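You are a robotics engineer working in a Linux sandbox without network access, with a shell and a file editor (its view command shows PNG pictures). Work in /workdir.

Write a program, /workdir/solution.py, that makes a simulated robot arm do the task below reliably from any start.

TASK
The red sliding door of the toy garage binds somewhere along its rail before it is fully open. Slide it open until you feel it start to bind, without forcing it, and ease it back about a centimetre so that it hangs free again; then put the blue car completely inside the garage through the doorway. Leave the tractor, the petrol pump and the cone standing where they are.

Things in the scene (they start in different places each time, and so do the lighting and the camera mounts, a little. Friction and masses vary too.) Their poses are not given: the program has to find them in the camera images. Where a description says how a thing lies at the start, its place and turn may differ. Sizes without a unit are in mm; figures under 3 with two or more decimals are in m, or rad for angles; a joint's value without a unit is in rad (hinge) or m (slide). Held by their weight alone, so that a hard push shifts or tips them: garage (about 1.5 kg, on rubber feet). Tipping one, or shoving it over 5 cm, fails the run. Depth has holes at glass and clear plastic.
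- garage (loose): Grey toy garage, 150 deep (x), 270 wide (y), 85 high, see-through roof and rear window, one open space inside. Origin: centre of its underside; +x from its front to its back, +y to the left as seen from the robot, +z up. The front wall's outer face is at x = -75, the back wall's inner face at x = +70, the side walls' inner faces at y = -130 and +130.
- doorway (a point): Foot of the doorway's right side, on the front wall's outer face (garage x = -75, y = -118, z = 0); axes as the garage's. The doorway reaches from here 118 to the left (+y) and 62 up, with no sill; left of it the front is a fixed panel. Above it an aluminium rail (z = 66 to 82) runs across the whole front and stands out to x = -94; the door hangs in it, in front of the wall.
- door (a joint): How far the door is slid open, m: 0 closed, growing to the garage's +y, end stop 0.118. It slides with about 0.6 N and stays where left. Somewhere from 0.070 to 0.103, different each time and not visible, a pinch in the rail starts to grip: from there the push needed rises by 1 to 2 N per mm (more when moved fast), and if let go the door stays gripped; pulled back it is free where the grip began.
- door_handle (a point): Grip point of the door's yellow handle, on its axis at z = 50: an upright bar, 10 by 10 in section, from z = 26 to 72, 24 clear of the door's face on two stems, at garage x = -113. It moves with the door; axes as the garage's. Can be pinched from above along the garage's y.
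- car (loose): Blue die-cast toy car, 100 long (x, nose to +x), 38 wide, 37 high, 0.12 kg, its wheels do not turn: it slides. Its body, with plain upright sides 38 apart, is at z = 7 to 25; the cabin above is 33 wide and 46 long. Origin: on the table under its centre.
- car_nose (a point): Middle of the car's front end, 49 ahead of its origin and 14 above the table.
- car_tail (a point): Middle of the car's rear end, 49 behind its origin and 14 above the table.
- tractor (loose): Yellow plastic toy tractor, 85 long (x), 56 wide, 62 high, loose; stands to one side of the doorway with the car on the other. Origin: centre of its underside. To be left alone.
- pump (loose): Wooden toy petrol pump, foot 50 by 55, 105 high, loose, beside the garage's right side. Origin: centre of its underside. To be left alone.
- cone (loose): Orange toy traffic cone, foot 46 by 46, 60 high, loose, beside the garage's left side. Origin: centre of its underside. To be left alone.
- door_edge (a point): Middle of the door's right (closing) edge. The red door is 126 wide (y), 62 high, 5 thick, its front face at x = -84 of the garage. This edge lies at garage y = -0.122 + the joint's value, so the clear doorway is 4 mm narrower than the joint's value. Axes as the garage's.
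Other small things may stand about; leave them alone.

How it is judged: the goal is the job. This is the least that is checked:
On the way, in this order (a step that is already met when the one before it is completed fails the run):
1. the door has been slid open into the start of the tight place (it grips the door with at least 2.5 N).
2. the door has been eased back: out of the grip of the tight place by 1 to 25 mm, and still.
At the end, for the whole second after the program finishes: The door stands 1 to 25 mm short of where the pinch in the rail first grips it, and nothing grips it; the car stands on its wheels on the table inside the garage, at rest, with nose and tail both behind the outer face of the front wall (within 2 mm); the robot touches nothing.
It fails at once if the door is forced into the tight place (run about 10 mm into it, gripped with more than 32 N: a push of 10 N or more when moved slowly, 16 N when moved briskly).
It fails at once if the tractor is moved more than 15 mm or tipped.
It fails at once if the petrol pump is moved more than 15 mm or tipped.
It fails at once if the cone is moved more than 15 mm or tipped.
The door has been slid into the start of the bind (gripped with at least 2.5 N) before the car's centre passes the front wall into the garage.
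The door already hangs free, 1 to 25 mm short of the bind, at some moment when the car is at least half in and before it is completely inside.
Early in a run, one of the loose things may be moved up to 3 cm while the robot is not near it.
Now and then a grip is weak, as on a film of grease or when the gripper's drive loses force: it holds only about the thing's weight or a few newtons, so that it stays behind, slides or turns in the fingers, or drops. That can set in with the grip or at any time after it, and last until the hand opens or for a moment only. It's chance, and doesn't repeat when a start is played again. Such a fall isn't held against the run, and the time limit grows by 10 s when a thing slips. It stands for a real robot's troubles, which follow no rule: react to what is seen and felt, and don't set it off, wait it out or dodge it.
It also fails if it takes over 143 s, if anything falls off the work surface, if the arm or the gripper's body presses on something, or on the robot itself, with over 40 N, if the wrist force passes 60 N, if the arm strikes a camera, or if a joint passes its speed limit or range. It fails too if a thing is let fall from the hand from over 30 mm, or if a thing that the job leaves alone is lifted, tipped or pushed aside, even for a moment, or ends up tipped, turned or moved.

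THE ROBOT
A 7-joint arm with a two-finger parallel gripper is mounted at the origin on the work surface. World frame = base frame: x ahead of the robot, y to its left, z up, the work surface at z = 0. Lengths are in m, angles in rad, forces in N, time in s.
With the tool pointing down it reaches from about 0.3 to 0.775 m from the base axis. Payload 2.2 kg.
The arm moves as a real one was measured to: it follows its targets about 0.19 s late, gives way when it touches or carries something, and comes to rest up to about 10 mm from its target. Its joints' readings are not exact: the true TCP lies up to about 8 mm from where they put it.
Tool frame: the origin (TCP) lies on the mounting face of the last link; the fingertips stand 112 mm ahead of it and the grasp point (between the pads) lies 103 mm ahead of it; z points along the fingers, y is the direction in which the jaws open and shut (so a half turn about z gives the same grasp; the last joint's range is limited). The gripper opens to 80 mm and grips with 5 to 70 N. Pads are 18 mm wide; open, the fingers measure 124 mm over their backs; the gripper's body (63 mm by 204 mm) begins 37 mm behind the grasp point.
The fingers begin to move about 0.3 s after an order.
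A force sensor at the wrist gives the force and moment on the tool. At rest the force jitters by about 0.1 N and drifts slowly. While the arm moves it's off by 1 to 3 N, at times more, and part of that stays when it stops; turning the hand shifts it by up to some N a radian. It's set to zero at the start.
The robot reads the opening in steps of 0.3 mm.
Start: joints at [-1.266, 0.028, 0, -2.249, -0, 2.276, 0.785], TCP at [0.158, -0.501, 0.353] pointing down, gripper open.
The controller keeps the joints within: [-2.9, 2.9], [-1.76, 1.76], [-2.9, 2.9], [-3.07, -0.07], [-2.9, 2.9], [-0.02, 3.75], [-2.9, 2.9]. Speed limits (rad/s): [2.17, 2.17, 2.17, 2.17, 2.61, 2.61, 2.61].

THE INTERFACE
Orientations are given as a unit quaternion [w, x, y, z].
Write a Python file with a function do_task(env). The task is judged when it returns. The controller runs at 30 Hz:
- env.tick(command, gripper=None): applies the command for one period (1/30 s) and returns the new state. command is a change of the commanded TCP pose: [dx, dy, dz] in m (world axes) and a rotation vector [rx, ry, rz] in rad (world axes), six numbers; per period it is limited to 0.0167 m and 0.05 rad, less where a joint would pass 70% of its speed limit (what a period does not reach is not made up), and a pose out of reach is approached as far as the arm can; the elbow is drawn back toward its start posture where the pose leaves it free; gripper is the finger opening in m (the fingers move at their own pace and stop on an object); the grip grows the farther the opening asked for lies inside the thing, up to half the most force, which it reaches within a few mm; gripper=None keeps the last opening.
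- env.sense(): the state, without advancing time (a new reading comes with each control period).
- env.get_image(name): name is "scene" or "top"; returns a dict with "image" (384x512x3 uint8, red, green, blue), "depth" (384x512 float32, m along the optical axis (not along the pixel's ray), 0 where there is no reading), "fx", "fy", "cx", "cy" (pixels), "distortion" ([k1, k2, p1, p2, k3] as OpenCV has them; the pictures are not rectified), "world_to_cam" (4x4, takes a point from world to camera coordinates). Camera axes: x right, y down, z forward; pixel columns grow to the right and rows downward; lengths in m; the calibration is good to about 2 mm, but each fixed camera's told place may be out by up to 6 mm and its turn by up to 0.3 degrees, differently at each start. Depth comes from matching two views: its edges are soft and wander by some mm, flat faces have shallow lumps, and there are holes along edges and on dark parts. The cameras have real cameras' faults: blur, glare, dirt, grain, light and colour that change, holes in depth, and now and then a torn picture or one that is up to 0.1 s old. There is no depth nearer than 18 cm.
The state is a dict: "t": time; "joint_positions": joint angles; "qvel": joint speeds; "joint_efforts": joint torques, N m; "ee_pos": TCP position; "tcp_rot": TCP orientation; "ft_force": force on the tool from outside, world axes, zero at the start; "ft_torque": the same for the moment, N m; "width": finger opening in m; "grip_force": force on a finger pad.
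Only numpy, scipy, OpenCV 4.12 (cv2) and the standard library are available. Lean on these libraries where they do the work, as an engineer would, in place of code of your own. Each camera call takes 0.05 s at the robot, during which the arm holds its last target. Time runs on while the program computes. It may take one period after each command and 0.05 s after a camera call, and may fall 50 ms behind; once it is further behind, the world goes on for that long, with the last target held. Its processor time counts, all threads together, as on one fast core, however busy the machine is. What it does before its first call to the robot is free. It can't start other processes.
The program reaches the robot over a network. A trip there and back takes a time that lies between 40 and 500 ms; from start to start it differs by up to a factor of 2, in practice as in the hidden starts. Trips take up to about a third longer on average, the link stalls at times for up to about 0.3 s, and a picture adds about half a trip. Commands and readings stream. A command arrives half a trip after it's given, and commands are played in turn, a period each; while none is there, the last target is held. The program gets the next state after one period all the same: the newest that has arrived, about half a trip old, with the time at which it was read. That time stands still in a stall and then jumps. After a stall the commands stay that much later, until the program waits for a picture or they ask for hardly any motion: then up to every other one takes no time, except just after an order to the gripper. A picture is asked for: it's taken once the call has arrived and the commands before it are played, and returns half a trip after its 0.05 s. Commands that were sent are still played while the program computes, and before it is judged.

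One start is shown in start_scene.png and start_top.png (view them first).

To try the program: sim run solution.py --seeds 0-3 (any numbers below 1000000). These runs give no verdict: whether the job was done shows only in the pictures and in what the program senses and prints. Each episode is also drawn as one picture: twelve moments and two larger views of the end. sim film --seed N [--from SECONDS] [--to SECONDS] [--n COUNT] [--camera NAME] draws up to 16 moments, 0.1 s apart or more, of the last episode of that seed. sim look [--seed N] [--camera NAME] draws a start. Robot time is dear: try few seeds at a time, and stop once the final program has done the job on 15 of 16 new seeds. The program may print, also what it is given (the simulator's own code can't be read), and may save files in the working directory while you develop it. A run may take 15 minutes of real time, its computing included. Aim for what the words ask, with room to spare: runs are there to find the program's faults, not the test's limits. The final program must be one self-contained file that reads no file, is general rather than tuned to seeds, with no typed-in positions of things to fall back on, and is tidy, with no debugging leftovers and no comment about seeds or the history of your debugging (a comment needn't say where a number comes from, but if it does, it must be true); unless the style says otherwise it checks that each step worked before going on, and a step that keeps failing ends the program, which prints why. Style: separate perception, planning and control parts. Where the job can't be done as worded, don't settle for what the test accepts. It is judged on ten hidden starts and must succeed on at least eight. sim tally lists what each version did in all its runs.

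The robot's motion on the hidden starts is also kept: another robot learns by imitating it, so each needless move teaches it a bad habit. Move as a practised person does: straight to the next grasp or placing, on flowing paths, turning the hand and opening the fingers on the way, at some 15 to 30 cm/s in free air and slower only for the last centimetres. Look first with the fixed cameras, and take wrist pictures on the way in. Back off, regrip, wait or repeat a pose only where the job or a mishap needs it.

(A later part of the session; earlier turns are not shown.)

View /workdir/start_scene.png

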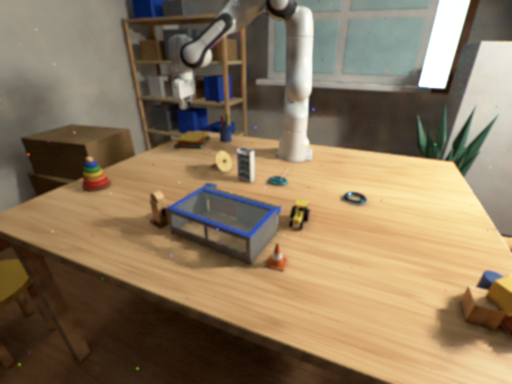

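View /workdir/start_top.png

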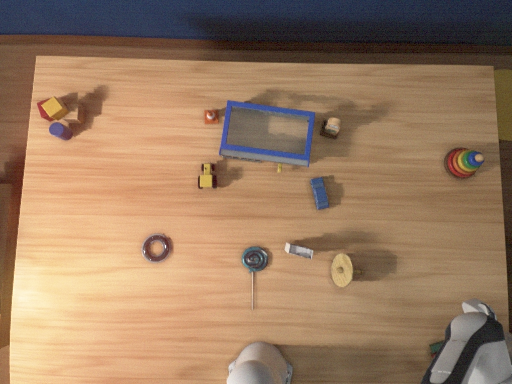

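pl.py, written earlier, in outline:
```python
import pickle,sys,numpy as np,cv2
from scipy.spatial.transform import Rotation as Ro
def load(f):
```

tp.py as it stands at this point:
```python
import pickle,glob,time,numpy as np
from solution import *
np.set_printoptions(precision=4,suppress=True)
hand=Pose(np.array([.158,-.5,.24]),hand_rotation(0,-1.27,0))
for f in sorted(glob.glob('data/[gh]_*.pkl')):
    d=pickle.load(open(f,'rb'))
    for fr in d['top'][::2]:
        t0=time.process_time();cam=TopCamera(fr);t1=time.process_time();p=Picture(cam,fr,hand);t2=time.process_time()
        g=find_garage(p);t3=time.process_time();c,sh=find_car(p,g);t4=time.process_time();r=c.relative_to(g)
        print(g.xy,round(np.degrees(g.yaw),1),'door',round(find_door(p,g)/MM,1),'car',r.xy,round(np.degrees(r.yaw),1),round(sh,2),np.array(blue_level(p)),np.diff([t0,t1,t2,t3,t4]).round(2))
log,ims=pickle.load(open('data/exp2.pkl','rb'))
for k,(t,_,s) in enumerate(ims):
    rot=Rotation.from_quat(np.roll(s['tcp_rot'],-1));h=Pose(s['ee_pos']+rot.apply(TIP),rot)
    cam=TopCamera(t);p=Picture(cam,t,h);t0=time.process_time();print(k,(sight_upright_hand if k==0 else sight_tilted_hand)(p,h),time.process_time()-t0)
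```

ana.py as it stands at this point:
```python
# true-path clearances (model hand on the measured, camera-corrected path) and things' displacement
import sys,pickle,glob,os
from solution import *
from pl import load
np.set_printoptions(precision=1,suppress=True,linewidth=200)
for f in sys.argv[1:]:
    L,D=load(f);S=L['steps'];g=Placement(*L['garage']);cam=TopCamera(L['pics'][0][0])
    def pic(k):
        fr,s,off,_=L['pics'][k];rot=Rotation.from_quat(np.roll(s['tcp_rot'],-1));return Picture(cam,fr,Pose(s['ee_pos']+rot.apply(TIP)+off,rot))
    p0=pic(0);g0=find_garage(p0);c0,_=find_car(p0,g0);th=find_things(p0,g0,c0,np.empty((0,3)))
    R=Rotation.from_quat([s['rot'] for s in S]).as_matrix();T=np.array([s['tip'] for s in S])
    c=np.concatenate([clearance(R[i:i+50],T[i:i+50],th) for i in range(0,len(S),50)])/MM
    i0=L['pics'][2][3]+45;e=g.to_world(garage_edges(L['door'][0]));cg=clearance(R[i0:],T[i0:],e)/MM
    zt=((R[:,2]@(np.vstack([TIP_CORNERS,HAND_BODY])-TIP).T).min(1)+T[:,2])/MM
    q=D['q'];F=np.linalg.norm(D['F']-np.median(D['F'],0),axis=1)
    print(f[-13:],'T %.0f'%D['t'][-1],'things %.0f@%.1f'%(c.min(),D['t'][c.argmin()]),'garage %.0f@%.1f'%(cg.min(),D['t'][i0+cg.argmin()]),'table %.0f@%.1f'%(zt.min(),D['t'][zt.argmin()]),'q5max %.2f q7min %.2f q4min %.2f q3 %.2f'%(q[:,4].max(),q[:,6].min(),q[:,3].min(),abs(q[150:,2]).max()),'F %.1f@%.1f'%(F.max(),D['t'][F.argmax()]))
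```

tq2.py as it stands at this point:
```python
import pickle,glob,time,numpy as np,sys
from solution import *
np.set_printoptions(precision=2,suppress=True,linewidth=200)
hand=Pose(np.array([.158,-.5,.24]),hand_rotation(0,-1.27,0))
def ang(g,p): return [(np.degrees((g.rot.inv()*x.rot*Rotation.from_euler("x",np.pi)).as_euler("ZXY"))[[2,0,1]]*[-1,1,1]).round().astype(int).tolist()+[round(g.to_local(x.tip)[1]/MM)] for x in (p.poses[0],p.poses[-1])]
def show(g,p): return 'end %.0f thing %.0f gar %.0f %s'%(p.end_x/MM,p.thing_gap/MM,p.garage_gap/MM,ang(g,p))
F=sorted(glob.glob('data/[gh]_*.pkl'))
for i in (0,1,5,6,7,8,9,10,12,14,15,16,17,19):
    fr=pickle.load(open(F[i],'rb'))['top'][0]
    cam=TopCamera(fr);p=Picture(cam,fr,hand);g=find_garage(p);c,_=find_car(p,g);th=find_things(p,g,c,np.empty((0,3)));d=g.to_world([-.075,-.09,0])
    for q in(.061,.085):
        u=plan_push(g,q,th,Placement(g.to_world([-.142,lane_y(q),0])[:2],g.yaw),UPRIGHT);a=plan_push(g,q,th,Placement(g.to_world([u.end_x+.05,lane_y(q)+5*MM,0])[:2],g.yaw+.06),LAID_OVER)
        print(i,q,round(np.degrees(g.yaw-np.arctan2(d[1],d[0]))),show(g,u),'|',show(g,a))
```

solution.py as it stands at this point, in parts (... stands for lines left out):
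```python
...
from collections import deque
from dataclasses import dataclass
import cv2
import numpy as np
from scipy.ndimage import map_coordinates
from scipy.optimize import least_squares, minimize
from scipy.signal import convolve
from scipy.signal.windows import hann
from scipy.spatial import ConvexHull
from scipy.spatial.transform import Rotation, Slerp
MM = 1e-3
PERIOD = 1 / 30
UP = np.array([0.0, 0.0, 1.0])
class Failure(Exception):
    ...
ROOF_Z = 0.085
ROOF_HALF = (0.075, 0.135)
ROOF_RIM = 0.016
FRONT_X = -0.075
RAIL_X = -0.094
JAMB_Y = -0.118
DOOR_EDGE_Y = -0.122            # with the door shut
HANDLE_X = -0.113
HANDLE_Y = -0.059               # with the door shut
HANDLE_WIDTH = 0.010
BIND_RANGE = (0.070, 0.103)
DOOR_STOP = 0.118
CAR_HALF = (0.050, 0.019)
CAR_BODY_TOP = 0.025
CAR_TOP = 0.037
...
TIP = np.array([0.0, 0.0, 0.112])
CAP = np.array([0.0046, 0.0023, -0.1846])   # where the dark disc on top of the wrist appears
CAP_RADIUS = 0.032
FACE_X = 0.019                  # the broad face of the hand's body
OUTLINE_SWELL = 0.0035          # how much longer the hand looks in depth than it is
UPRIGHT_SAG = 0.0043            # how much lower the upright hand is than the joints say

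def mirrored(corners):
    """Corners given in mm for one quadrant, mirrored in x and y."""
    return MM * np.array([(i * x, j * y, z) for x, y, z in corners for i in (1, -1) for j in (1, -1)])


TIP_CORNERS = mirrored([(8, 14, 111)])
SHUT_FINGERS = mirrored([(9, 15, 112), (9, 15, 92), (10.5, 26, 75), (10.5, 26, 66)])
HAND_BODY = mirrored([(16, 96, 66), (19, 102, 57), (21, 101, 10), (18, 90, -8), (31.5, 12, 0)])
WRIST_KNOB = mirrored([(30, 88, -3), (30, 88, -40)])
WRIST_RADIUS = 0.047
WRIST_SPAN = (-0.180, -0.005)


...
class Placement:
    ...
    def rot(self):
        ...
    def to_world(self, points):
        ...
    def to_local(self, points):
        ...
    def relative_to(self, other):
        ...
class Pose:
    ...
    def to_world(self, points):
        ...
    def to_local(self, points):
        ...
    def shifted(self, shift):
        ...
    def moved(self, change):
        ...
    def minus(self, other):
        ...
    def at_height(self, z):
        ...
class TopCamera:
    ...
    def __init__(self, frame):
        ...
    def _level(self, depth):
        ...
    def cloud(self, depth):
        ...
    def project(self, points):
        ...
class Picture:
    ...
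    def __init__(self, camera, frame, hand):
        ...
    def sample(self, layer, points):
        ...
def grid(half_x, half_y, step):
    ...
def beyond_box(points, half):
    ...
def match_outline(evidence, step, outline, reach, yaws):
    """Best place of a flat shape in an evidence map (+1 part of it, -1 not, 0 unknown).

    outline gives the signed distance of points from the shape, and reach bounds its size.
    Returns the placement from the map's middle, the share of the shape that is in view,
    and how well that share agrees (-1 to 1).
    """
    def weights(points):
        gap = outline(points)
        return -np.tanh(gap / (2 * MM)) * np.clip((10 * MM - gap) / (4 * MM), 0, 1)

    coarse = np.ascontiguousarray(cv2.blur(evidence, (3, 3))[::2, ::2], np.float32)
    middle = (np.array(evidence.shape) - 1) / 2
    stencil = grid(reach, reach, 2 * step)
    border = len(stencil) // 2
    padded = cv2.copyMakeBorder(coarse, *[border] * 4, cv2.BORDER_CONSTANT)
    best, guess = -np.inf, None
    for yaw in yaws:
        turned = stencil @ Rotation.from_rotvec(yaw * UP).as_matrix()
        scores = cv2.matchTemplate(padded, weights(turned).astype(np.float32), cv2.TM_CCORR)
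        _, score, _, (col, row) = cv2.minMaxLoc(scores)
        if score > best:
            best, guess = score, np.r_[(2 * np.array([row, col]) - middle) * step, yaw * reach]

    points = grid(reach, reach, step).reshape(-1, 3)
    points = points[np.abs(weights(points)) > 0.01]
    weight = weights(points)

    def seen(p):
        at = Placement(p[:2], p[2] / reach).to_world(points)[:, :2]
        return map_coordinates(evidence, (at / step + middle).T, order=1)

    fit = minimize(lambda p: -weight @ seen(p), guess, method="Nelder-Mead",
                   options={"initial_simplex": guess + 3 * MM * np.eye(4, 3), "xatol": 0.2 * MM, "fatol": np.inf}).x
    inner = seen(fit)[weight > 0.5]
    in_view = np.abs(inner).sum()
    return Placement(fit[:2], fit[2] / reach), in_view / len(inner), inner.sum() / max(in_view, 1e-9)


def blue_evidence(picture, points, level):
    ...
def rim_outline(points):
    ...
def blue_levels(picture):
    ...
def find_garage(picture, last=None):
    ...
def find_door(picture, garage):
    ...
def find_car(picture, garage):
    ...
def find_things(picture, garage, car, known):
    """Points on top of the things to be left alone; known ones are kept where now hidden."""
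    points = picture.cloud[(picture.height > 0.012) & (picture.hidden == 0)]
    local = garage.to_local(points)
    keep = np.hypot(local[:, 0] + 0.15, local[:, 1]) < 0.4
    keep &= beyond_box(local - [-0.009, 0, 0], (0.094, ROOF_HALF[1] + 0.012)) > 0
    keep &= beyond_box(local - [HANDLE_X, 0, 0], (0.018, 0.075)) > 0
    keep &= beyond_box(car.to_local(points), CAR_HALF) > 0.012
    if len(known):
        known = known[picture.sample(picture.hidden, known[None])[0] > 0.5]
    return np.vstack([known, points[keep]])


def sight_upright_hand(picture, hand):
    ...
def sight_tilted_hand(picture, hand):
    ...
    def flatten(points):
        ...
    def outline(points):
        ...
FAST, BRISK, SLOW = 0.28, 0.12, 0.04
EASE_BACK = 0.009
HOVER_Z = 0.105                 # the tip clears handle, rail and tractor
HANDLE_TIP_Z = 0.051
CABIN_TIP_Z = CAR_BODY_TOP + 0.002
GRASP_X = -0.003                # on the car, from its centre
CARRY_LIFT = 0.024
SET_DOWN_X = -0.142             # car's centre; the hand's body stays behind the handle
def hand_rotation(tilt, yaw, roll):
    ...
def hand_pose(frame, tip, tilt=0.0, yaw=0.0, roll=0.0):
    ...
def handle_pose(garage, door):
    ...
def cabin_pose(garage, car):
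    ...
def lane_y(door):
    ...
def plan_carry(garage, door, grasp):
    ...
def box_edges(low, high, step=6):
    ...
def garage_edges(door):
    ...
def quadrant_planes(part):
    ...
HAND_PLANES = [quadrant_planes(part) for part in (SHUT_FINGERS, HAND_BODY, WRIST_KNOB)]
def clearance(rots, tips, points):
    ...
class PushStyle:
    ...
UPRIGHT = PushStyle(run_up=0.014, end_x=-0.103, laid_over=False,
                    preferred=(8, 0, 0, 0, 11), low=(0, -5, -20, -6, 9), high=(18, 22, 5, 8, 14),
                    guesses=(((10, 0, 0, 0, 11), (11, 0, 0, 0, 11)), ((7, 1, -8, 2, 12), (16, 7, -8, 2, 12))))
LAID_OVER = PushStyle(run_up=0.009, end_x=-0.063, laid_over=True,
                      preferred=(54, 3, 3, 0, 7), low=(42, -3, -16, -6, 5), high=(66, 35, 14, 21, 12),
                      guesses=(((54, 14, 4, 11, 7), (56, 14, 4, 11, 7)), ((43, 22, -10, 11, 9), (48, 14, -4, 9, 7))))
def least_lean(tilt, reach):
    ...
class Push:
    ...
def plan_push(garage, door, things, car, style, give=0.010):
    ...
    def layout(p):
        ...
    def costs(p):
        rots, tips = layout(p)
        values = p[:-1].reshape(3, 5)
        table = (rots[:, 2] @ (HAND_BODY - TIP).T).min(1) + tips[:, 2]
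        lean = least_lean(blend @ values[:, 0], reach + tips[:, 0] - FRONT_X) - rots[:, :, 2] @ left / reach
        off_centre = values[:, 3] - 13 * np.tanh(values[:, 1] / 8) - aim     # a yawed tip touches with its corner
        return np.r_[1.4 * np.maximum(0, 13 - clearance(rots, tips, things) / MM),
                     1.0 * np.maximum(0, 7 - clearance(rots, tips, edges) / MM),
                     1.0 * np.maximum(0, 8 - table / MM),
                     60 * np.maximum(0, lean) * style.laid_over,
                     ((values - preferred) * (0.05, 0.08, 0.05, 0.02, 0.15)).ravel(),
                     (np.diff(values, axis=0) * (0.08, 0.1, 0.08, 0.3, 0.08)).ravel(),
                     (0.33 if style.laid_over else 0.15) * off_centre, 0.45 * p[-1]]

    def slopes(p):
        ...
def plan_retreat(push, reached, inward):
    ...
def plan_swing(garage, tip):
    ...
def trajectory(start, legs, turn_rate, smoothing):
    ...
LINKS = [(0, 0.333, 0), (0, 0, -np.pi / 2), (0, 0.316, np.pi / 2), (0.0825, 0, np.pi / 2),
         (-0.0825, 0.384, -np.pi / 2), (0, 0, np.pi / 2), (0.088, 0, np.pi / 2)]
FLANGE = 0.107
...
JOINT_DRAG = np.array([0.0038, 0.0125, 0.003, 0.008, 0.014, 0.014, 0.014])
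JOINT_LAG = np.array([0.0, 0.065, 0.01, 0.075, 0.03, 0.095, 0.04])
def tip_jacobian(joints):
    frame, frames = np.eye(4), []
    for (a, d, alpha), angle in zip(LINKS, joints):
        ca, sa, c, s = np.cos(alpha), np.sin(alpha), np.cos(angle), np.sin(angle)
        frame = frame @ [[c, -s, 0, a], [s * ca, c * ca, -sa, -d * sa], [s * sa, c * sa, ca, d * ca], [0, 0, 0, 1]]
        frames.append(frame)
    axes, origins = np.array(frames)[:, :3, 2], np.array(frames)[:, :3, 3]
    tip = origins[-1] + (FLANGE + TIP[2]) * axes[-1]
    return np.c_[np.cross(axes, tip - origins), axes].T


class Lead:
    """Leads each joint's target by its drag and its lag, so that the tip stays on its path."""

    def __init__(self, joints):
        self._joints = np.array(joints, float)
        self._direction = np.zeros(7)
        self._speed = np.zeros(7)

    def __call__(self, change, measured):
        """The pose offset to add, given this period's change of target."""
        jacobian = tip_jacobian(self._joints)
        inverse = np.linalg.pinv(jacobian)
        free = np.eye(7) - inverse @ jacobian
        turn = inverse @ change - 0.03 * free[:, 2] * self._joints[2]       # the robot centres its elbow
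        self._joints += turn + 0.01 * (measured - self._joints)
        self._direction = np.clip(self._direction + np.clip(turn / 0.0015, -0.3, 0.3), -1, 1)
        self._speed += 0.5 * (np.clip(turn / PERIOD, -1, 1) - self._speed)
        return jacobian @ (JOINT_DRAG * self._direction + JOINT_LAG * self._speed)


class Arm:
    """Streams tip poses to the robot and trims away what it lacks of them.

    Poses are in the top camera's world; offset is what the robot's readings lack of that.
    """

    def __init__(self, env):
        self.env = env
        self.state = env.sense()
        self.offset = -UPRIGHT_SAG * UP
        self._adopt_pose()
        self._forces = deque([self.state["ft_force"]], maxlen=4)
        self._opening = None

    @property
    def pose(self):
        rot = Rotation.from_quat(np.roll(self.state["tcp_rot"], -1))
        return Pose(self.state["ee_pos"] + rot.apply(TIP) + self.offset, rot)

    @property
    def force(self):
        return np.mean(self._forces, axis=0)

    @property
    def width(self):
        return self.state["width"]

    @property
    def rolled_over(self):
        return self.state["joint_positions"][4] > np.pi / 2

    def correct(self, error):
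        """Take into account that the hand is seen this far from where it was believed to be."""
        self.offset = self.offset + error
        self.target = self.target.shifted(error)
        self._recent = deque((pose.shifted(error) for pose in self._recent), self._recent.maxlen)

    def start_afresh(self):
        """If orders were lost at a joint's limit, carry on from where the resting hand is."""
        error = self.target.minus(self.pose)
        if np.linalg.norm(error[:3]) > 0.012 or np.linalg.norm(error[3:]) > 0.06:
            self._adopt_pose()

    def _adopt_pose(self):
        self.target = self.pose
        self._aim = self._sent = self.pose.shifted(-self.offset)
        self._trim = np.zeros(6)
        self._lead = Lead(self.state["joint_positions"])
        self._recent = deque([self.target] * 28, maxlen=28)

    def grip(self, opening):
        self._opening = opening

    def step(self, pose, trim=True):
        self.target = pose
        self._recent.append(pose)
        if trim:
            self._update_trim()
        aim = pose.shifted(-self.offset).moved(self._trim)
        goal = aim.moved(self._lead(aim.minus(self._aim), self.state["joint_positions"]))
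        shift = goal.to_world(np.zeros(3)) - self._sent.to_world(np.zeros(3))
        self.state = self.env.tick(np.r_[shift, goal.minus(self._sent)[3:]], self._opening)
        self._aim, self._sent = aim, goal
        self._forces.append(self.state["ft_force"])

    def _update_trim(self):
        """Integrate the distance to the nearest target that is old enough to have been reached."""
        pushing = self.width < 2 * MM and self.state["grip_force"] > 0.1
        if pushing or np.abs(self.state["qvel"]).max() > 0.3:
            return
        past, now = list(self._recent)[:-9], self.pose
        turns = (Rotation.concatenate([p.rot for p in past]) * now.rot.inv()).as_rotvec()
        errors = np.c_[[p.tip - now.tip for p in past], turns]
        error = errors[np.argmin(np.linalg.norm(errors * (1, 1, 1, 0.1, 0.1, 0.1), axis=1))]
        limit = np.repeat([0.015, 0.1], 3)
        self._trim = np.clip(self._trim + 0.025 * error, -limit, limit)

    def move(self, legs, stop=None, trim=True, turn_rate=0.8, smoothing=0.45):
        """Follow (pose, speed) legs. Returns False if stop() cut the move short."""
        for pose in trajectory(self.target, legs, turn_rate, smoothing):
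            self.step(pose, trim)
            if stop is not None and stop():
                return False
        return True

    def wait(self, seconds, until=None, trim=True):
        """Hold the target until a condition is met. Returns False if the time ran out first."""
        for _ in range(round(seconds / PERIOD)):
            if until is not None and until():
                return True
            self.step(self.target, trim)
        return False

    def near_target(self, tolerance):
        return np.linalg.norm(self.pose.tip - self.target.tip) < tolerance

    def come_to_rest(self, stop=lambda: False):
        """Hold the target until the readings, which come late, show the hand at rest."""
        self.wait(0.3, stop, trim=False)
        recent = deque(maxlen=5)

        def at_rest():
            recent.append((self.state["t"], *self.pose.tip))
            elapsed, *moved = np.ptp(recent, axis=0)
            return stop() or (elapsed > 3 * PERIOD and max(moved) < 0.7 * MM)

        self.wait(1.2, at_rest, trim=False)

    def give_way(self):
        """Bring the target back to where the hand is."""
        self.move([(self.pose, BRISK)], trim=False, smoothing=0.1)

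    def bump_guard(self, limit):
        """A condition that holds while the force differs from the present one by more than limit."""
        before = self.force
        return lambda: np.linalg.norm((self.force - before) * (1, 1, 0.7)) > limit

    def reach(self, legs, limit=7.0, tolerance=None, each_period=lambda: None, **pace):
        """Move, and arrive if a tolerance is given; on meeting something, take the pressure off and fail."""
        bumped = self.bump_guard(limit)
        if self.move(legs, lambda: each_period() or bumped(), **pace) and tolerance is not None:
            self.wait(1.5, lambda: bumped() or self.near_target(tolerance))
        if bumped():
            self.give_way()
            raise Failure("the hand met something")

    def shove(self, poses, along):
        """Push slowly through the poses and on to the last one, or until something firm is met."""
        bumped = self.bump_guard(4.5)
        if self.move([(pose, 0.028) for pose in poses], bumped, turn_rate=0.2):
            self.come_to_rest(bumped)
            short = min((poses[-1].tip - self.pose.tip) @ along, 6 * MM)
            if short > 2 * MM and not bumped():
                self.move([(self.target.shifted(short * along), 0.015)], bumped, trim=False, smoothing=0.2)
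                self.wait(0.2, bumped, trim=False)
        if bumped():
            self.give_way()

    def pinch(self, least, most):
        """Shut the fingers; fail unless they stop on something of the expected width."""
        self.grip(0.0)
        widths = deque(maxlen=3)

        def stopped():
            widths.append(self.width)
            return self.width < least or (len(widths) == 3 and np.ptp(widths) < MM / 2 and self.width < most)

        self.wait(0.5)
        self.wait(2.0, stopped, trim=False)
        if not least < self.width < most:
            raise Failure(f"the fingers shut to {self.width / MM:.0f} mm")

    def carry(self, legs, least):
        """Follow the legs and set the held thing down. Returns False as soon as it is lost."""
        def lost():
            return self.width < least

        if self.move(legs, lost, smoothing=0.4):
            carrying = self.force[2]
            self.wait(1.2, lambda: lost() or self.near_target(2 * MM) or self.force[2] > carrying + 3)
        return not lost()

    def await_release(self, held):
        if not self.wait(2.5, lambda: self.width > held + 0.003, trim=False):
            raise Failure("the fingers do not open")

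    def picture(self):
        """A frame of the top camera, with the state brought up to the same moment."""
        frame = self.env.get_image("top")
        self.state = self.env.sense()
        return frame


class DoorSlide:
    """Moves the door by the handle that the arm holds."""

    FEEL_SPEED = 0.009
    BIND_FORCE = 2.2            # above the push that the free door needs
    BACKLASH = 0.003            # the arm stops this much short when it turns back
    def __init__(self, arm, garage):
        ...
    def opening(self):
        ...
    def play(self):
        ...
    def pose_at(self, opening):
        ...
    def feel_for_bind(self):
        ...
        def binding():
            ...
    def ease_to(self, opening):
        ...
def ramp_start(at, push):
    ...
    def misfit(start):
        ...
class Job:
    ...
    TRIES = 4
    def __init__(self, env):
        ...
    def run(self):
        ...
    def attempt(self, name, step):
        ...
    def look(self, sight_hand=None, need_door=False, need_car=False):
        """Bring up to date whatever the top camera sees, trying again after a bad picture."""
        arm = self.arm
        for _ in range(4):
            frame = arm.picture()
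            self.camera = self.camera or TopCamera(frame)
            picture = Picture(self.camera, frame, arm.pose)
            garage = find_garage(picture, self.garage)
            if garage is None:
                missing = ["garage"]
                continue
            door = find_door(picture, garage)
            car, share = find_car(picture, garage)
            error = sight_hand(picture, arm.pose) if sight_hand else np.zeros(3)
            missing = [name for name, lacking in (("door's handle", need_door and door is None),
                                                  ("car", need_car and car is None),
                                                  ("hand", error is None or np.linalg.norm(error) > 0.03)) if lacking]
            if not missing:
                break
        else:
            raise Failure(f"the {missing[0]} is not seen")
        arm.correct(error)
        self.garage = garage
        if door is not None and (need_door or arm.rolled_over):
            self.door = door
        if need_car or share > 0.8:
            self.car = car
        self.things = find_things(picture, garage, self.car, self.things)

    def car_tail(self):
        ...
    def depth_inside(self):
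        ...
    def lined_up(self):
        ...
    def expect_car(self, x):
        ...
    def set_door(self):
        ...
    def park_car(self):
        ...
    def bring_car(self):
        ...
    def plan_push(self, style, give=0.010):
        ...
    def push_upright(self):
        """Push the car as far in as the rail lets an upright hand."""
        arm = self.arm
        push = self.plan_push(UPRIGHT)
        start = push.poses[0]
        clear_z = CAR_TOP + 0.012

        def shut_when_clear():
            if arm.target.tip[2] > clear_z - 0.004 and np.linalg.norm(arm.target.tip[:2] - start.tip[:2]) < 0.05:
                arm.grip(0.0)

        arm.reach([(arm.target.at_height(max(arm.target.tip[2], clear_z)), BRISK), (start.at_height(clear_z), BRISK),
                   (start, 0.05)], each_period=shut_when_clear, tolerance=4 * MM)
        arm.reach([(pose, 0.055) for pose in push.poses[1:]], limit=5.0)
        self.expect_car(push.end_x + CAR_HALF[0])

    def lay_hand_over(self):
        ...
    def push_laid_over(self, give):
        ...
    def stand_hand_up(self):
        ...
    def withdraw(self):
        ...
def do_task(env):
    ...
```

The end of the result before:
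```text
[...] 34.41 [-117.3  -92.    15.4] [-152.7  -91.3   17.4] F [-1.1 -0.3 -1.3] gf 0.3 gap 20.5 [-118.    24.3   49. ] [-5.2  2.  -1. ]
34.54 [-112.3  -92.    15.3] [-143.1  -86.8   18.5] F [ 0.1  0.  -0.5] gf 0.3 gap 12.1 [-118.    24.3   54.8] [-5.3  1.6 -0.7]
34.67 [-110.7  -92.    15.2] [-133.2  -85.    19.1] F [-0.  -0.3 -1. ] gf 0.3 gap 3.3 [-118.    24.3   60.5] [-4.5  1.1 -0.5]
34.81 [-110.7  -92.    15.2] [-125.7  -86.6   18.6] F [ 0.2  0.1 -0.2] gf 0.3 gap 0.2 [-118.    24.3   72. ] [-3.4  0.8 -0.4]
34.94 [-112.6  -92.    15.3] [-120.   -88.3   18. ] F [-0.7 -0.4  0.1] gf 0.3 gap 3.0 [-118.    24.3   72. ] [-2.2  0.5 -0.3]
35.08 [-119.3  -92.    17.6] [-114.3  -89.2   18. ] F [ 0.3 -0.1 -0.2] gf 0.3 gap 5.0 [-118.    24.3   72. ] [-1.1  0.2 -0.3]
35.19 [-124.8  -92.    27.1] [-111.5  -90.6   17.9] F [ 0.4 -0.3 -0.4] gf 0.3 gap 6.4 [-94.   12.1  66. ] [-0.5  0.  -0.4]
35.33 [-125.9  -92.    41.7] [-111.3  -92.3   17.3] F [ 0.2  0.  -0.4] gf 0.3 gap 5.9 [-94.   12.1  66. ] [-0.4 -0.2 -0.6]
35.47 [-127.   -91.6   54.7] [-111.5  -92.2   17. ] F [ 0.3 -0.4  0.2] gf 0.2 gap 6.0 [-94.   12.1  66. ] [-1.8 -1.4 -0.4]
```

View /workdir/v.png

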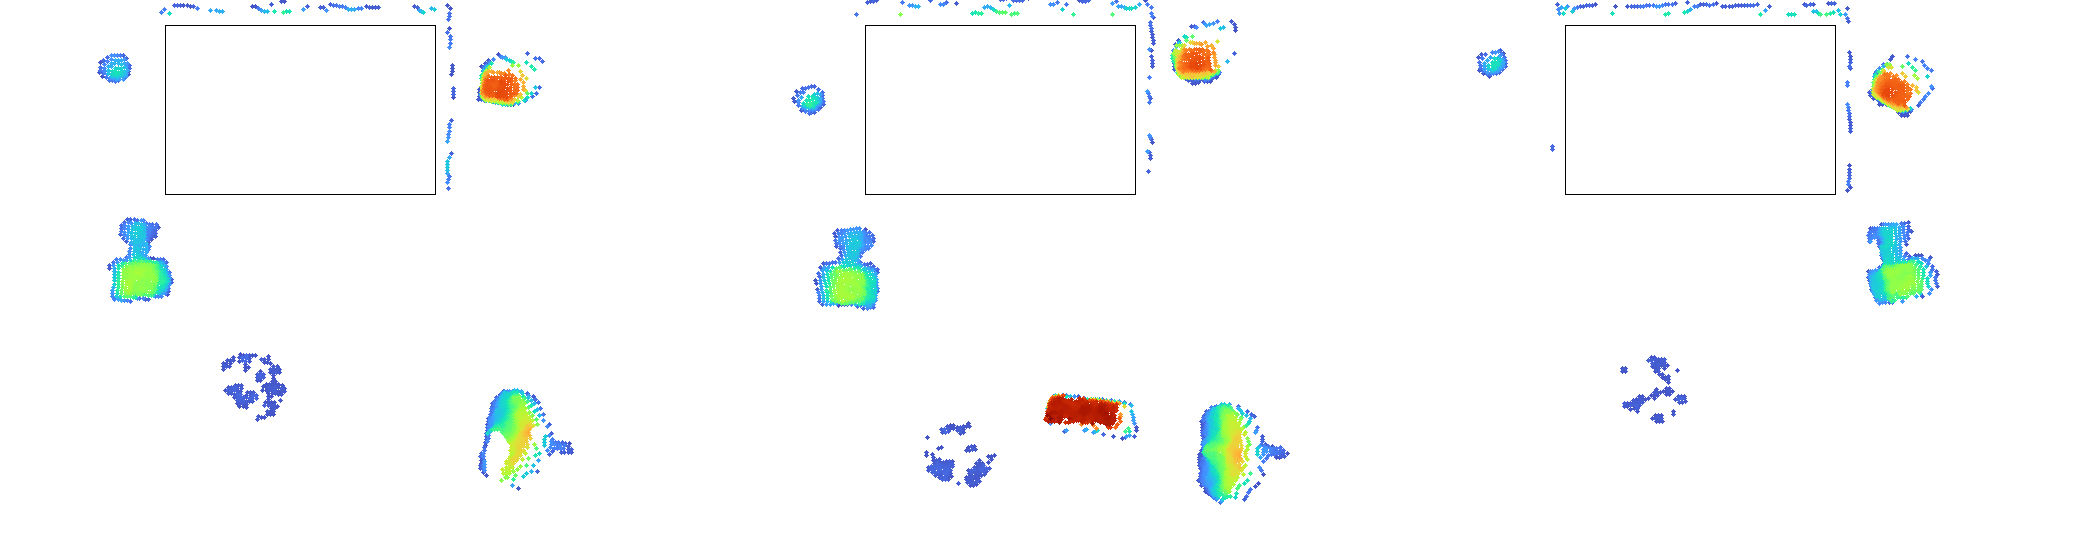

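```bash
cd /workdir; cat > st.py <<'E'
import sys,glob,os
from solution import *
from pl import load
np.set_printoptions(precision=1,suppress=True,linewidth=220)
for f in sorted(glob.glob('data/r_*.pkl'),key=os.path.getmtime)[-int(sys.argv[1]):]:
    L,D=load(f);P=[p[3] for p in L['pics'] if p[1]['joint_positions'][4]>1.5]
    if len(P)<2: continue
    a,b=P[0],[p for p in P if p>P[0]][0];tg,tip=D['tg'][a:b],D['tip'][a:b]
    k=np.argmax(tg[:,0]);m=np.argmax(tip[:,0]);k0=np.argmax(tg[:,2]<22)+12;m0=np.argmax(tip[:,2]<24)
    out=[]
    for x in(-117,-110,-100,-90):
        i=k0+np.argmin(abs(tg[k0:k+1,0]-x));j=m0+np.argmin(abs(tip[m0:m+1,0]-x)+.001*np.arange(m+1-m0)[::-1]);out.append('%4.1f/%+4.1f y%+3.0f'%(tg[i,2],tip[j,2]-tg[i,2],tip[j,1]-tg[i,1]))
    F=D['F'][a+m0:a+m];print(f[7:],' | '.join(out),'end',tip[m]-tg[k],'Fz %.1f'%(F[:,2].max()-F[0,2]))
E
python3 st.py 18
```

```text
215560151.pkl 13.9/+2.5 y +0 | 13.9/+2.0 y -1 | 13.9/+1.9 y -0 | 13.9/+1.9 y -1 end [-3.1 -1.7  1.7] Fz 2.3
215562864.pkl 14.5/-0.6 y +0 | 13.8/-0.3 y +1 | 12.8/+0.5 y -1 | 11.6/+0.9 y -2 end [-2.6 -0.9  1.3] Fz 1.7
215567396.pkl 15.7/+2.4 y +0 | 15.2/+2.2 y -0 | 14.6/+2.6 y -1 | 13.8/+3.5 y -3 end [-6.  -3.   4.6] Fz 4.3
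215756889.pkl 12.7/+0.0 y +1 | 12.8/+1.4 y +4 | 13.0/+1.8 y +4 | 13.1/+1.6 y +3 end [-1.5 -1.2  2.4] Fz 0.8
215769080.pkl 14.7/+0.9 y +1 | 13.7/+1.8 y +1 | 12.6/+3.3 y +4 | 11.6/+3.9 y +5 end [-1.9  0.9  0.6] Fz 4.2
215782105.pkl 16.6/-1.7 y +1 | 16.0/-0.9 y -0 | 14.6/+0.2 y -1 | 11.9/+0.6 y -1 end [-0.4 -1.3  5.4] Fz 1.8
215785609.pkl 13.6/+2.0 y -0 | 14.0/+2.4 y +1 | 14.5/+1.9 y +1 | 14.4/+1.9 y -2 end [-4.6 -1.1  2.9] Fz 3.5
215816788.pkl 17.8/+0.4 y -0 | 17.2/+0.3 y +1 | 16.6/+1.3 y +2 | 16.5/+0.9 y +4 end [0.9 0.3 5.6] Fz 4.0
215823455.pkl 18.9/+0.8 y -3 | 18.2/+1.1 y -2 | 17.3/+2.4 y +1 | 16.5/+2.7 y +5 end [-1.8  4.7  3. ] Fz 5.9
216013561.pkl 13.9/+3.0 y +0 | 14.0/+2.7 y -1 | 14.1/+2.4 y -2 | 14.4/+2.1 y +2 end [-0.6  2.   1. ] Fz 1.1
216013622.pkl 13.6/+1.5 y -2 | 13.6/+1.6 y -2 | 13.6/+1.5 y -2 | 13.7/+2.2 y -1 end [-0.9 -1.2  1.5] Fz 0.7
216015874.pkl 14.3/+1.3 y -1 | 14.3/+0.8 y -2 | 14.3/+0.9 y -1 | 14.3/+1.0 y -1 end [-4.7 -1.   1.3] Fz 1.4
216023873.pkl 16.6/+1.8 y +2 | 16.4/+4.6 y +3 | 15.8/+4.9 y +4 | 14.0/+6.8 y +1 end [-4.7  3.   8.5] Fz 6.6
216075034.pkl 16.1/+0.9 y -0 | 15.8/+0.7 y -1 | 15.2/+1.4 y -0 | 14.5/+1.9 y +1 end [-4.5 -0.9  2.4] Fz 3.5
216076554.pkl 15.7/+0.2 y +1 | 16.5/+2.6 y +3 | 17.3/+1.8 y +1 | 15.7/+4.1 y -1 end [-6.   0.7  6.6] Fz 8.7
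216076734.pkl 15.4/+1.5 y -0 | 15.2/+1.3 y -1 | 15.0/+1.4 y -0 | 15.0/+1.3 y +0 end [-1.8 -0.6  0.9] Fz 1.3
216086076.pkl 15.4/+1.6 y +3 | 15.1/+3.5 y +4 | 14.5/-0.4 y -0 | 12.6/+0.9 y -2 end [-5.3 -1.4  1.6] Fz 2.6
```

```bash
cd /workdir; python3 - <<'E'
s=open('solution.py').read()
s=s.replace("(0.094, ROOF_HALF[1] + 0.012)) > 0","(0.094, ROOF_HALF[1] + 0.024)) > 0")
s=s.replace('''        lean = least_lean''','''        contact_z = (tips[:, 2] + rots[:, 2] @ (LEADING_CORNER - TIP)) / MM
        lean = least_lean''')
s=s.replace('''                     60 * np.maximum(0, lean)''','''                     0.6 * np.maximum(0, contact_z - 21),
                     0.6 * np.maximum(0, np.maximum.accumulate(contact_z) - contact_z),  # the pads do not slide down
                     60 * np.maximum(0, lean)''')
s=s.replace("SHUT_FINGERS = mirrored","LEADING_CORNER = TIP_CORNERS[0]\nSHUT_FINGERS = mirrored")
s=s.replace('''        bumped = self.bump_guard(4.5)
        if self.move([(pose, 0.028) for pose in poses], bumped, turn_rate=0.2):''','''        before = self.force

        def bumped():
            change = self.force - before
            sliding = 0.6 * max(change[2], 0)       # pressing down on the thing adds to its friction
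            return np.linalg.norm(change[:2]) - sliding > 4 or abs(change[2]) > 10

        if self.move([(pose, 0.028) for pose in poses], bumped, turn_rate=0.2):''')
a=s.index("    def bump_guard");b=s.index("    def shove")
s=s[:a]+'''    def reach(self, legs, limit=7.0, tolerance=None, each_period=lambda: None, **pace):
        """Move, and arrive if a tolerance is given; on meeting something, take the pressure off and fail."""
        before = self.force

        def bumped():
            each_period()
            return np.linalg.norm((self.force - before) * (1, 1, 0.7)) > limit

        if self.move(legs, bumped, **pace) and tolerance is not None:
            self.wait(1.5, lambda: bumped() or self.near_target(tolerance))
        if bumped():
            self.give_way()
            raise Failure("the hand met something")

'''+s[b:]
s=s.replace('''        if door is not None and (need_door or arm.rolled_over):
            self.door = door
''','''        if door is not None and (self.bind is None and need_door or
                                 (need_door or arm.rolled_over) and abs(door - self.door) > 0.006):
            self.door = door
''')
s=s.replace("BACKLASH = 0.003 ","BACKLASH = 0.002 ")
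s=s.replace('''    points = grid(reach, reach, step).reshape(-1, 3)
''','''    smooth = cv2.GaussianBlur(evidence.astype(np.float32), (0, 0), 1)
    points = grid(reach, reach, step).reshape(-1, 3)
''').replace('''    def seen(p):''','''    def seen(p, layer):''').replace("map_coordinates(evidence, (at","map_coordinates(layer, (at").replace("-weight @ seen(p), guess","-weight @ seen(p, smooth), guess").replace("inner = seen(fit)[","inner = seen(fit, evidence)[")
s=s.replace("guess + 3 * MM * np.eye(4, 3)","guess + 3 * MM * (np.eye(4, 3) - 0.25)")
open('solution.py','w').write(s)
E
sed -i 's/\[round(g.to_local(x.tip)\[1\]\/MM)\]/(g.to_local(x.tip)[1:]\/MM).round().astype(int).tolist()/' tq2.py; OMP_NUM_THREADS=1 python3 tq2.py;  OMP_NUM_THREADS=1 python3 tp.py | tail -12
```

```text
0 0.061 -11 end -104 thing 100 gar 7 [[11, 4, -1, -82, 12], [17, 10, -1, -82, 13]] | end -66 thing 100 gar 5 [[47, 22, 1, -74, 14], [60, 24, 6, -81, 15]]
0 0.085 -11 end -103 thing 100 gar 7 [[9, 0, 0, -88, 11], [10, 0, 0, -88, 11]] | end -65 thing 100 gar 6 [[46, 10, 13, -72, 15], [53, 13, 14, -71, 16]]
1 0.061 0 end -104 thing 100 gar 7 [[11, 4, -1, -82, 12], [17, 10, -1, -82, 13]] | end -66 thing 100 gar 6 [[58, 13, 7, -74, 15], [61, 25, 10, -81, 16]]
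1 0.085 0 end -103 thing 100 gar 7 [[9, 0, 0, -88, 11], [10, 0, 0, -88, 11]] | end -64 thing 100 gar 7 [[53, 12, 5, -72, 14], [56, 11, 5, -72, 14]]
5 0.061 16 end -104 thing 13 gar 7 [[12, 3, -6, -85, 13], [18, 9, -8, -84, 15]] | end -71 thing 11 gar 0 [[43, 21, -6, -75, 14], [49, 11, -4, -80, 14]]
5 0.085 16 end -104 thing 13 gar 7 [[11, 3, -5, -83, 13], [18, 7, -8, -82, 14]] | end -70 thing 12 gar 4 [[43, 18, -6, -71, 14], [55, 11, -4, -71, 13]]
6 0.061 -5 end -104 thing 13 gar 7 [[6, 3, -10, -84, 15], [18, 9, -7, -83, 15]] | end -72 thing 12 gar 2 [[45, 22, -6, -74, 14], [47, 13, 2, -80, 15]]
6 0.085 -5 end -104 thing 13 gar 7 [[6, 3, -11, -84, 15], [16, 8, -6, -83, 15]] | end -73 thing 12 gar 3 [[45, 22, -5, -71, 12], [43, 7, 5, -75, 14]]
7 0.061 16 end -104 thing 13 gar 7 [[10, 3, -6, -85, 13], [18, 9, -10, -84, 15]] | end -71 thing 12 gar -1 [[43, 22, -9, -75, 15], [48, 11, -6, -80, 14]]
7 0.085 16 end -104 thing 13 gar 7 [[9, 2, -6, -84, 13], [16, 8, -9, -83, 16]] | end -73 thing 11 gar 2 [[50, 7, -10, -68, 13], [51, 9, -6, -72, 14]]
8 0.061 16 end -104 thing 13 gar 7 [[9, 4, -9, -83, 14], [18, 9, -12, -82, 15]] | end -72 thing 12 gar -1 [[43, 25, -11, -74, 15], [48, 10, -9, -79, 15]]
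8 0.085 16 end -104 thing 13 gar 7 [[8, 3, -8, -83, 13], [15, 9, -12, -82, 16]] | end -71 thing 12 gar 1 [[43, 25, -11, -71, 14], [50, 9, -10, -75, 15]]
9 0.061 10 end -104 thing 13 gar 7 [[9, 4, -8, -83, 14], [18, 9, -9, -82, 16]] | end -72 thing 12 gar 0 [[43, 23, -9, -75, 14], [48, 11, -4, -80, 14]]
9 0.085 10 end -105 thing 13 gar 7 [[7, 1, -8, -85, 14], [15, 8, -9, -84, 15]] | end -71 thing 12 gar 1 [[43, 23, -9, -74, 14], [48, 8, -6, -78, 14]]
10 0.061 10 end -104 thing 13 gar 7 [[8, 3, -8, -85, 14], [17, 10, -11, -83, 15]] | end -73 thing 11 gar -1 [[43, 24, -10, -74, 14], [46, 10, -6, -79, 14]]
10 0.085 10 end -105 thing 13 gar 7 [[7, 2, -8, -85, 14], [14, 9, -11, -83, 16]] | end -70 thing 9 gar -1 [[43, 23, -10, -73, 14], [49, 7, -6, -79, 13]]
12 0.061 -2 end -104 thing 13 gar 7 [[9, 3, -5, -85, 13], [18, 9, -10, -84, 15]] | end -73 thing 12 gar 1 [[42, 22, -9, -73, 13], [47, 12, -3, -81, 15]]
12 0.085 -2 end -104 thing 13 gar 7 [[9, 2, -7, -84, 13], [17, 8, -9, -83, 15]] | end -73 thing 11 gar -1 [[42, 23, -7, -71, 12], [44, 12, -2, -77, 11]]
14 0.061 13 end -104 thing 13 gar 7 [[10, 4, -8, -83, 14], [18, 9, -10, -82, 15]] | end -69 thing 10 gar -1 [[43, 23, -10, -76, 16], [48, 11, -4, -79, 14]]
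14 0.085 13 end -104 thing 13 gar 7 [[9, 2, -8, -84, 14], [15, 9, -10, -82, 15]] | end -71 thing 12 gar 1 [[43, 15, -14, -70, 13], [50, 8, -7, -77, 14]]
15 0.061 -17 end -104 thing 13 gar 7 [[12, 3, -7, -84, 13], [18, 9, -9, -84, 15]] | end -73 thing 10 gar -2 [[42, 33, -5, -74, 14], [47, 25, 1, -87, 15]]
15 0.085 -17 end -105 thing 13 gar 7 [[8, 2, -7, -85, 14], [16, 8, -8, -84, 15]] | end -73 thing 9 gar -3 [[42, 31, -5, -69, 14], [47, 17, 4, -66, 14]]
16 0.061 0 end -104 thing 13 gar 7 [[10, 3, -4, -84, 13], [18, 9, -11, -83, 15]] | end -73 thing 11 gar -0 [[42, 26, -12, -72, 13], [50, 13, -7, -78, 15]]
16 0.085 0 end -104 thing 13 gar 7 [[10, 2, -7, -84, 13], [16, 8, -11, -83, 16]] | end -73 thing 10 gar -0 [[43, 23, -11, -68, 14], [50, 13, -6, -77, 15]]
17 0.061 3 end -104 thing 13 gar 7 [[13, 3, -6, -84, 14], [17, 10, -8, -83, 16]] | end -71 thing 12 gar 1 [[43, 22, -7, -75, 14], [48, 11, -4, -80, 14]]
17 0.085 3 end -104 thing 13 gar 7 [[8, 2, -6, -85, 13], [16, 8, -7, -83, 15]] | end -71 thing 12 gar 2 [[43, 20, -8, -72, 13], [48, 9, -4, -77, 13]]
19 0.061 -10 end -104 thing 13 gar 7 [[9, 4, -7, -83, 14], [16, 10, -11, -82, 15]] | end -73 thing 9 gar -2 [[42, 28, -8, -68, 15], [46, 16, 0, -81, 15]]
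19 0.085 -10 end -104 thing 13 gar 7 [[10, 2, -7, -84, 13], [17, 8, -10, -83, 15]] | end -73 thing 10 gar -3 [[42, 29, -10, -71, 14], [44, 14, 1, -77, 14]]
Traceback (most recent call last):
  File "/workdir/tp.py", line 10, in <module>
    print(g.xy,round(np.degrees(g.yaw),1),'door',round(find_door(p,g)/MM,1),'car',r.xy,round(np.degrees(r.yaw),1),round(sh,2),np.array(blue_level(p)),np.diff([t0,t1,t2,t3,t4]).round(2))
                                                                                                                                       ^^^^^^^^^^
NameError: name 'blue_level' is not defined. Did you mean: 'blue_levels'?
```

```bash
cd /workdir; sed -i 's/for pose in push.poses\[1:\]\], limit=5.0)/for pose in push.poses[1:]], limit=5.0, turn_rate=0.2)/' solution.py; sed -i 's/blue_level(/blue_levels(/' tp.py;  OMP_NUM_THREADS=1 python3 tp.py | tail -9
cat > f1.txt <<'E'

_st2=Arm.step;_n=[0,0]
def _s2(self,pose,trim=True):
    if 0.03<self.width<0.036 and self.state['grip_force']>3 and pose.tip[2]>0.049 and not _n[1]:
        _n[0]+=1
        if _n[0]==10:_n[1]=1
    keep=self._opening
    if 0<_n[1]<5: self._opening=0.037;_n[1]+=1
    _st2(self,pose,trim);self._opening=keep
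Arm.step=_s2
E
cat > f2.txt <<'E'

_bc=Job.bring_car;_k=[0]
def _b(self):
    if not _k[0]: _k[0]=1;self.car=Placement(self.car.xy+[0.005,0.027],self.car.yaw)
    _bc(self)
Job.bring_car=_b
_pc=Job.park_car
def _q(self):
    _pc(self);self.door=self.bind-0.0015
Job.park_car=_q
E
cat solution.py wrap.txt f1.txt > dev1.py; cat solution.py wrap.txt f2.txt > dev2.py; (sim run dev1.py --seeds 8; sim run dev1.py --seeds 30; sim run dev2.py --seeds 24) > out.txt;  cut -c1-150 out.txt;  python3 ana.py $(grep -o 'data/r_.*pkl' out.txt)
```

```text
[0.6672 0.0215] -3.0 door 5.7 car [-0.1627  0.1679] -20.0 0.98 [-0.2035  0.2679] [0.03 0.01 0.06 0.02]
[0.7058 0.0538] -9.7 door 27.3 car [-0.1533 -0.1908] -14.8 0.98 [-0.1706  0.2176] [0.03 0.01 0.07 0.02]
[0.7053 0.0536] -9.7 door 26.5 car [-0.1531 -0.1908] -14.7 0.98 [-0.1703  0.2165] [0.03 0.01 0.05 0.02]
[0.6912 0.0798] -10.0 door 8.5 car [-0.1459  0.1622] 17.2 0.98 [-0.2203  0.2597] [0.03 0.01 0.06 0.02]
[0.6911 0.08  ] -10.0 door 8.6 car [-0.146   0.1622] 17.2 0.98 [-0.2203  0.2594] [0.03 0.01 0.06 0.02]
0 [-0.0064  0.0016 -0.0027] 0.021839887999999696
1 None 0.030397481999999698
2 [-0.0044  0.0034 -0.0031] 0.029659720999999806
3 [-0.0032  0.0012 -0.0016] 0.03829710499999983
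seed 8: ran (66.24 s, 1.02 s of it while the program computed)
  peaks (forces smoothed over 0.04 s; joint_speed as a share of its limit): {'wrist_N': 5.67, 'joint_speed': 0.56}
  printed:
    t0.4 look gar [598.3  68.5] 6.4 off [ 0.   0.  -4.3] car [-162.2  158. ] -0.2 door 22.7 bind None q5 0.00
    t4.6 look gar [598.8  68.6] 6.5 off [-4.1 -2.  -4.6] car [-163.7  158.6] -1.9 door 22.7 bind None q5 -0.14
    t15.0 look gar [597.4  71.9] 5.1 off [-4.1 -2.  -4.6] car [-166.3  151.3] -0.6 door 71.9 bind 83.0 q5 -0.03
    Trouble parking the car: the car slipped from the fingers.
    t25.5 look gar [596.9  72. ] 5.2 off [-4.1 -2.  -4.6] car [-173.2   81.9] 3.1 door 65.3 bind 83.0 q5 -0.12
       plan end -104 thing 13 gar 7 [[9, 4, -9], [18, 9, -6]] [-113.  -81.   14.]
    t44.5 look gar [597.  72.] 5.2 off [-0.1 -0.4 -3.5] car [-55.5 -74. ] 5.6 door 65.3 bind 83.0 q5 2.56
       plan end -73 thing 12 gar -1 [[44, 11, -6], [46, 11, -2]] [-80. -73.  14.]
    t54.5 look gar [597.   72.1] 5.2 off [-0.1 -0.4 -3.5] car [-26.8 -81.3] 4.8 door 65.3 bind 83.0 q5 2.75
       plan end -66 thing 10 gar -4 [[43, 18, -8], [48, 11, -4]] [-73. -78.  14.]
    t64.6 look gar [596.9  72.2] 5.2 off [-0.1 -0.4 -3.5] car [-20.6 -82.8] 6.2 door 65.3 bind 83.0 q5 2.55
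    Done: the door binds at 83 mm and stands at 65 mm; the car is 3 mm behind the front wall's face.
    /workdir/data/r_216329411.pkl
seed 8 drawn, picture: /workdir/pics/film_49_8.png
1 run
seed 30: ran (59.11 s, 0.68 s of it while the program computed)
  peaks (forces smoothed over 0.04 s; joint_speed as a share of its limit): {'wrist_N': 5.35, 'joint_speed': 0.59}
  printed:
    t0.5 look gar [575.1  80.4] 2.2 off [ 0.   0.  -4.3] car [-163.8  169.6] 3.4 door 20.3 bind None q5 -0.00
    t4.6 look gar [576.   80.7] 2.4 off [-8.4 -1.3 -3.7] car [-164.2  169.9] 3.0 door 20.3 bind None q5 -0.12
    t16.8 look gar [575.7  80.4] 2.2 off [-8.4 -1.3 -3.7] car [-164.4  169.7] 3.2 door 90.5 bind 100.2 q5 -0.03
    Trouble parking the car: the car slipped from the fingers.
    t27.8 look gar [575.1  80.5] 2.2 off [-8.4 -1.3 -3.7] car [-174.   102.8] 1.4 door 90.5 bind 100.2 q5 -0.14
       plan end -103 thing 13 gar 7 [[8, -2, -7], [13, -2, -8]] [-112.  -93.   16.]
    t47.0 look gar [575.1  80.6] 2.2 off [-4.9 -0.6 -1.7] car [-52. -80.] 0.1 door 90.5 bind 100.2 q5 2.55
       plan end -73 thing 11 gar 0 [[42, 18, -7], [42, 7, 0]] [-80. -72.  13.]
    t57.5 look gar [575.   80.6] 2.2 off [-4.9 -0.6 -1.7] car [-20.1 -87.4] 2.2 door 90.5 bind 100.2 q5 2.66
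    Done: the door binds at 100 mm and stands at 90 mm; the car is 4 mm behind the front wall's face.
    /workdir/data/r_216404974.pkl
seed 30 drawn, picture: /workdir/pics/film_50_30.png
1 run
seed 24: ran (69.23 s, 0.87 s of it while the program computed)
  peaks (forces smoothed over 0.04 s; joint_speed as a share of its limit): {'wrist_N': 7.92, 'joint_speed': 0.48}
  printed:
    t0.5 look gar [662. -24.] -0.0 off [ 0.   0.  -4.3] car [-150.9  161.2] 12.8 door 11.4 bind None q5 -0.00
    t4.4 look gar [662.6 -24. ] 0.2 off [-8.3  7.3 -6.1] car [-150.7  161.8] 12.4 door 11.4 bind None q5 -0.16
    t15.2 look gar [662.7 -22. ] -0.1 off [-8.3  7.3 -6.1] car [-151.6  159. ] 12.7 door 76.5 bind 89.1 q5 -0.02
    Trouble parking the car: the fingers shut to 27 mm.
    t23.8 look gar [662.8 -22. ] -0.1 off [-8.3  7.3 -6.1] car [-152.3  182.5] 15.0 door 76.5 bind 89.1 q5 -0.12
       plan end -105 thing 13 gar 7 [[8, 2, -6], [16, 8, -9]] [-114.  -84.   15.]
    t43.6 look gar [662.8 -22. ] -0.0 off [-2.9  8.9 -2.4] car [-56.3 -78.1] 2.6 door 76.5 bind 89.1 q5 2.51
       plan end -69 thing 11 gar -1 [[43, 23, -10], [49, 10, -4]] [-76. -72.  13.]
    t54.8 look gar [662.8 -22. ] -0.1 off [-2.9  8.9 -2.4] car [-18.7 -83.3] 4.9 door 76.5 bind 89.1 q5 2.27
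    The door has been shifted; setting it again.
    t59.8 look gar [662.8 -22. ] -0.1 off [-6.6  6.6 -3.8] car [-18.7 -83.3] 4.9 door 87.6 bind 89.1 q5 0.13
    t61.9 look gar [662.9 -22. ] -0.1 off [-8.2  9.2 -4.8] car [-18.8 -83.3] 4.9 door 87.6 bind 89.1 q5 0.07
    t66.5 look gar [662.9 -22. ] -0.0 off [-8.2  9.2 -4.8] car [-18.9 -83.3] 4.8 door 78.9 bind 89.1 q5 0.03
    Done: the door binds at 89 mm and stands at 79 mm; the car is 5 mm behind the front wall's face.
    /workdir/data/r_216490808.pkl
seed 24 drawn, picture: /workdir/pics/film_51_24.png
1 run
216329411.pkl T 64 things 7@59.4 garage -1@50.4 table 3@62.6 q5max 2.84 q7min -2.32 q4min -2.86 q3 0.51 F 6.2@33.3
216404974.pkl T 57 things 11@40.5 garage 0@55.1 table 5@51.7 q5max 2.80 q7min -2.33 q4min -2.89 q3 0.66 F 5.4@36.6
216490808.pkl T 68 things 8@50.6 garage -9@67.4 table 6@52.8 q5max 2.57 q7min -2.14 q4min -2.74 q3 0.41 F 12.5@17.9
```

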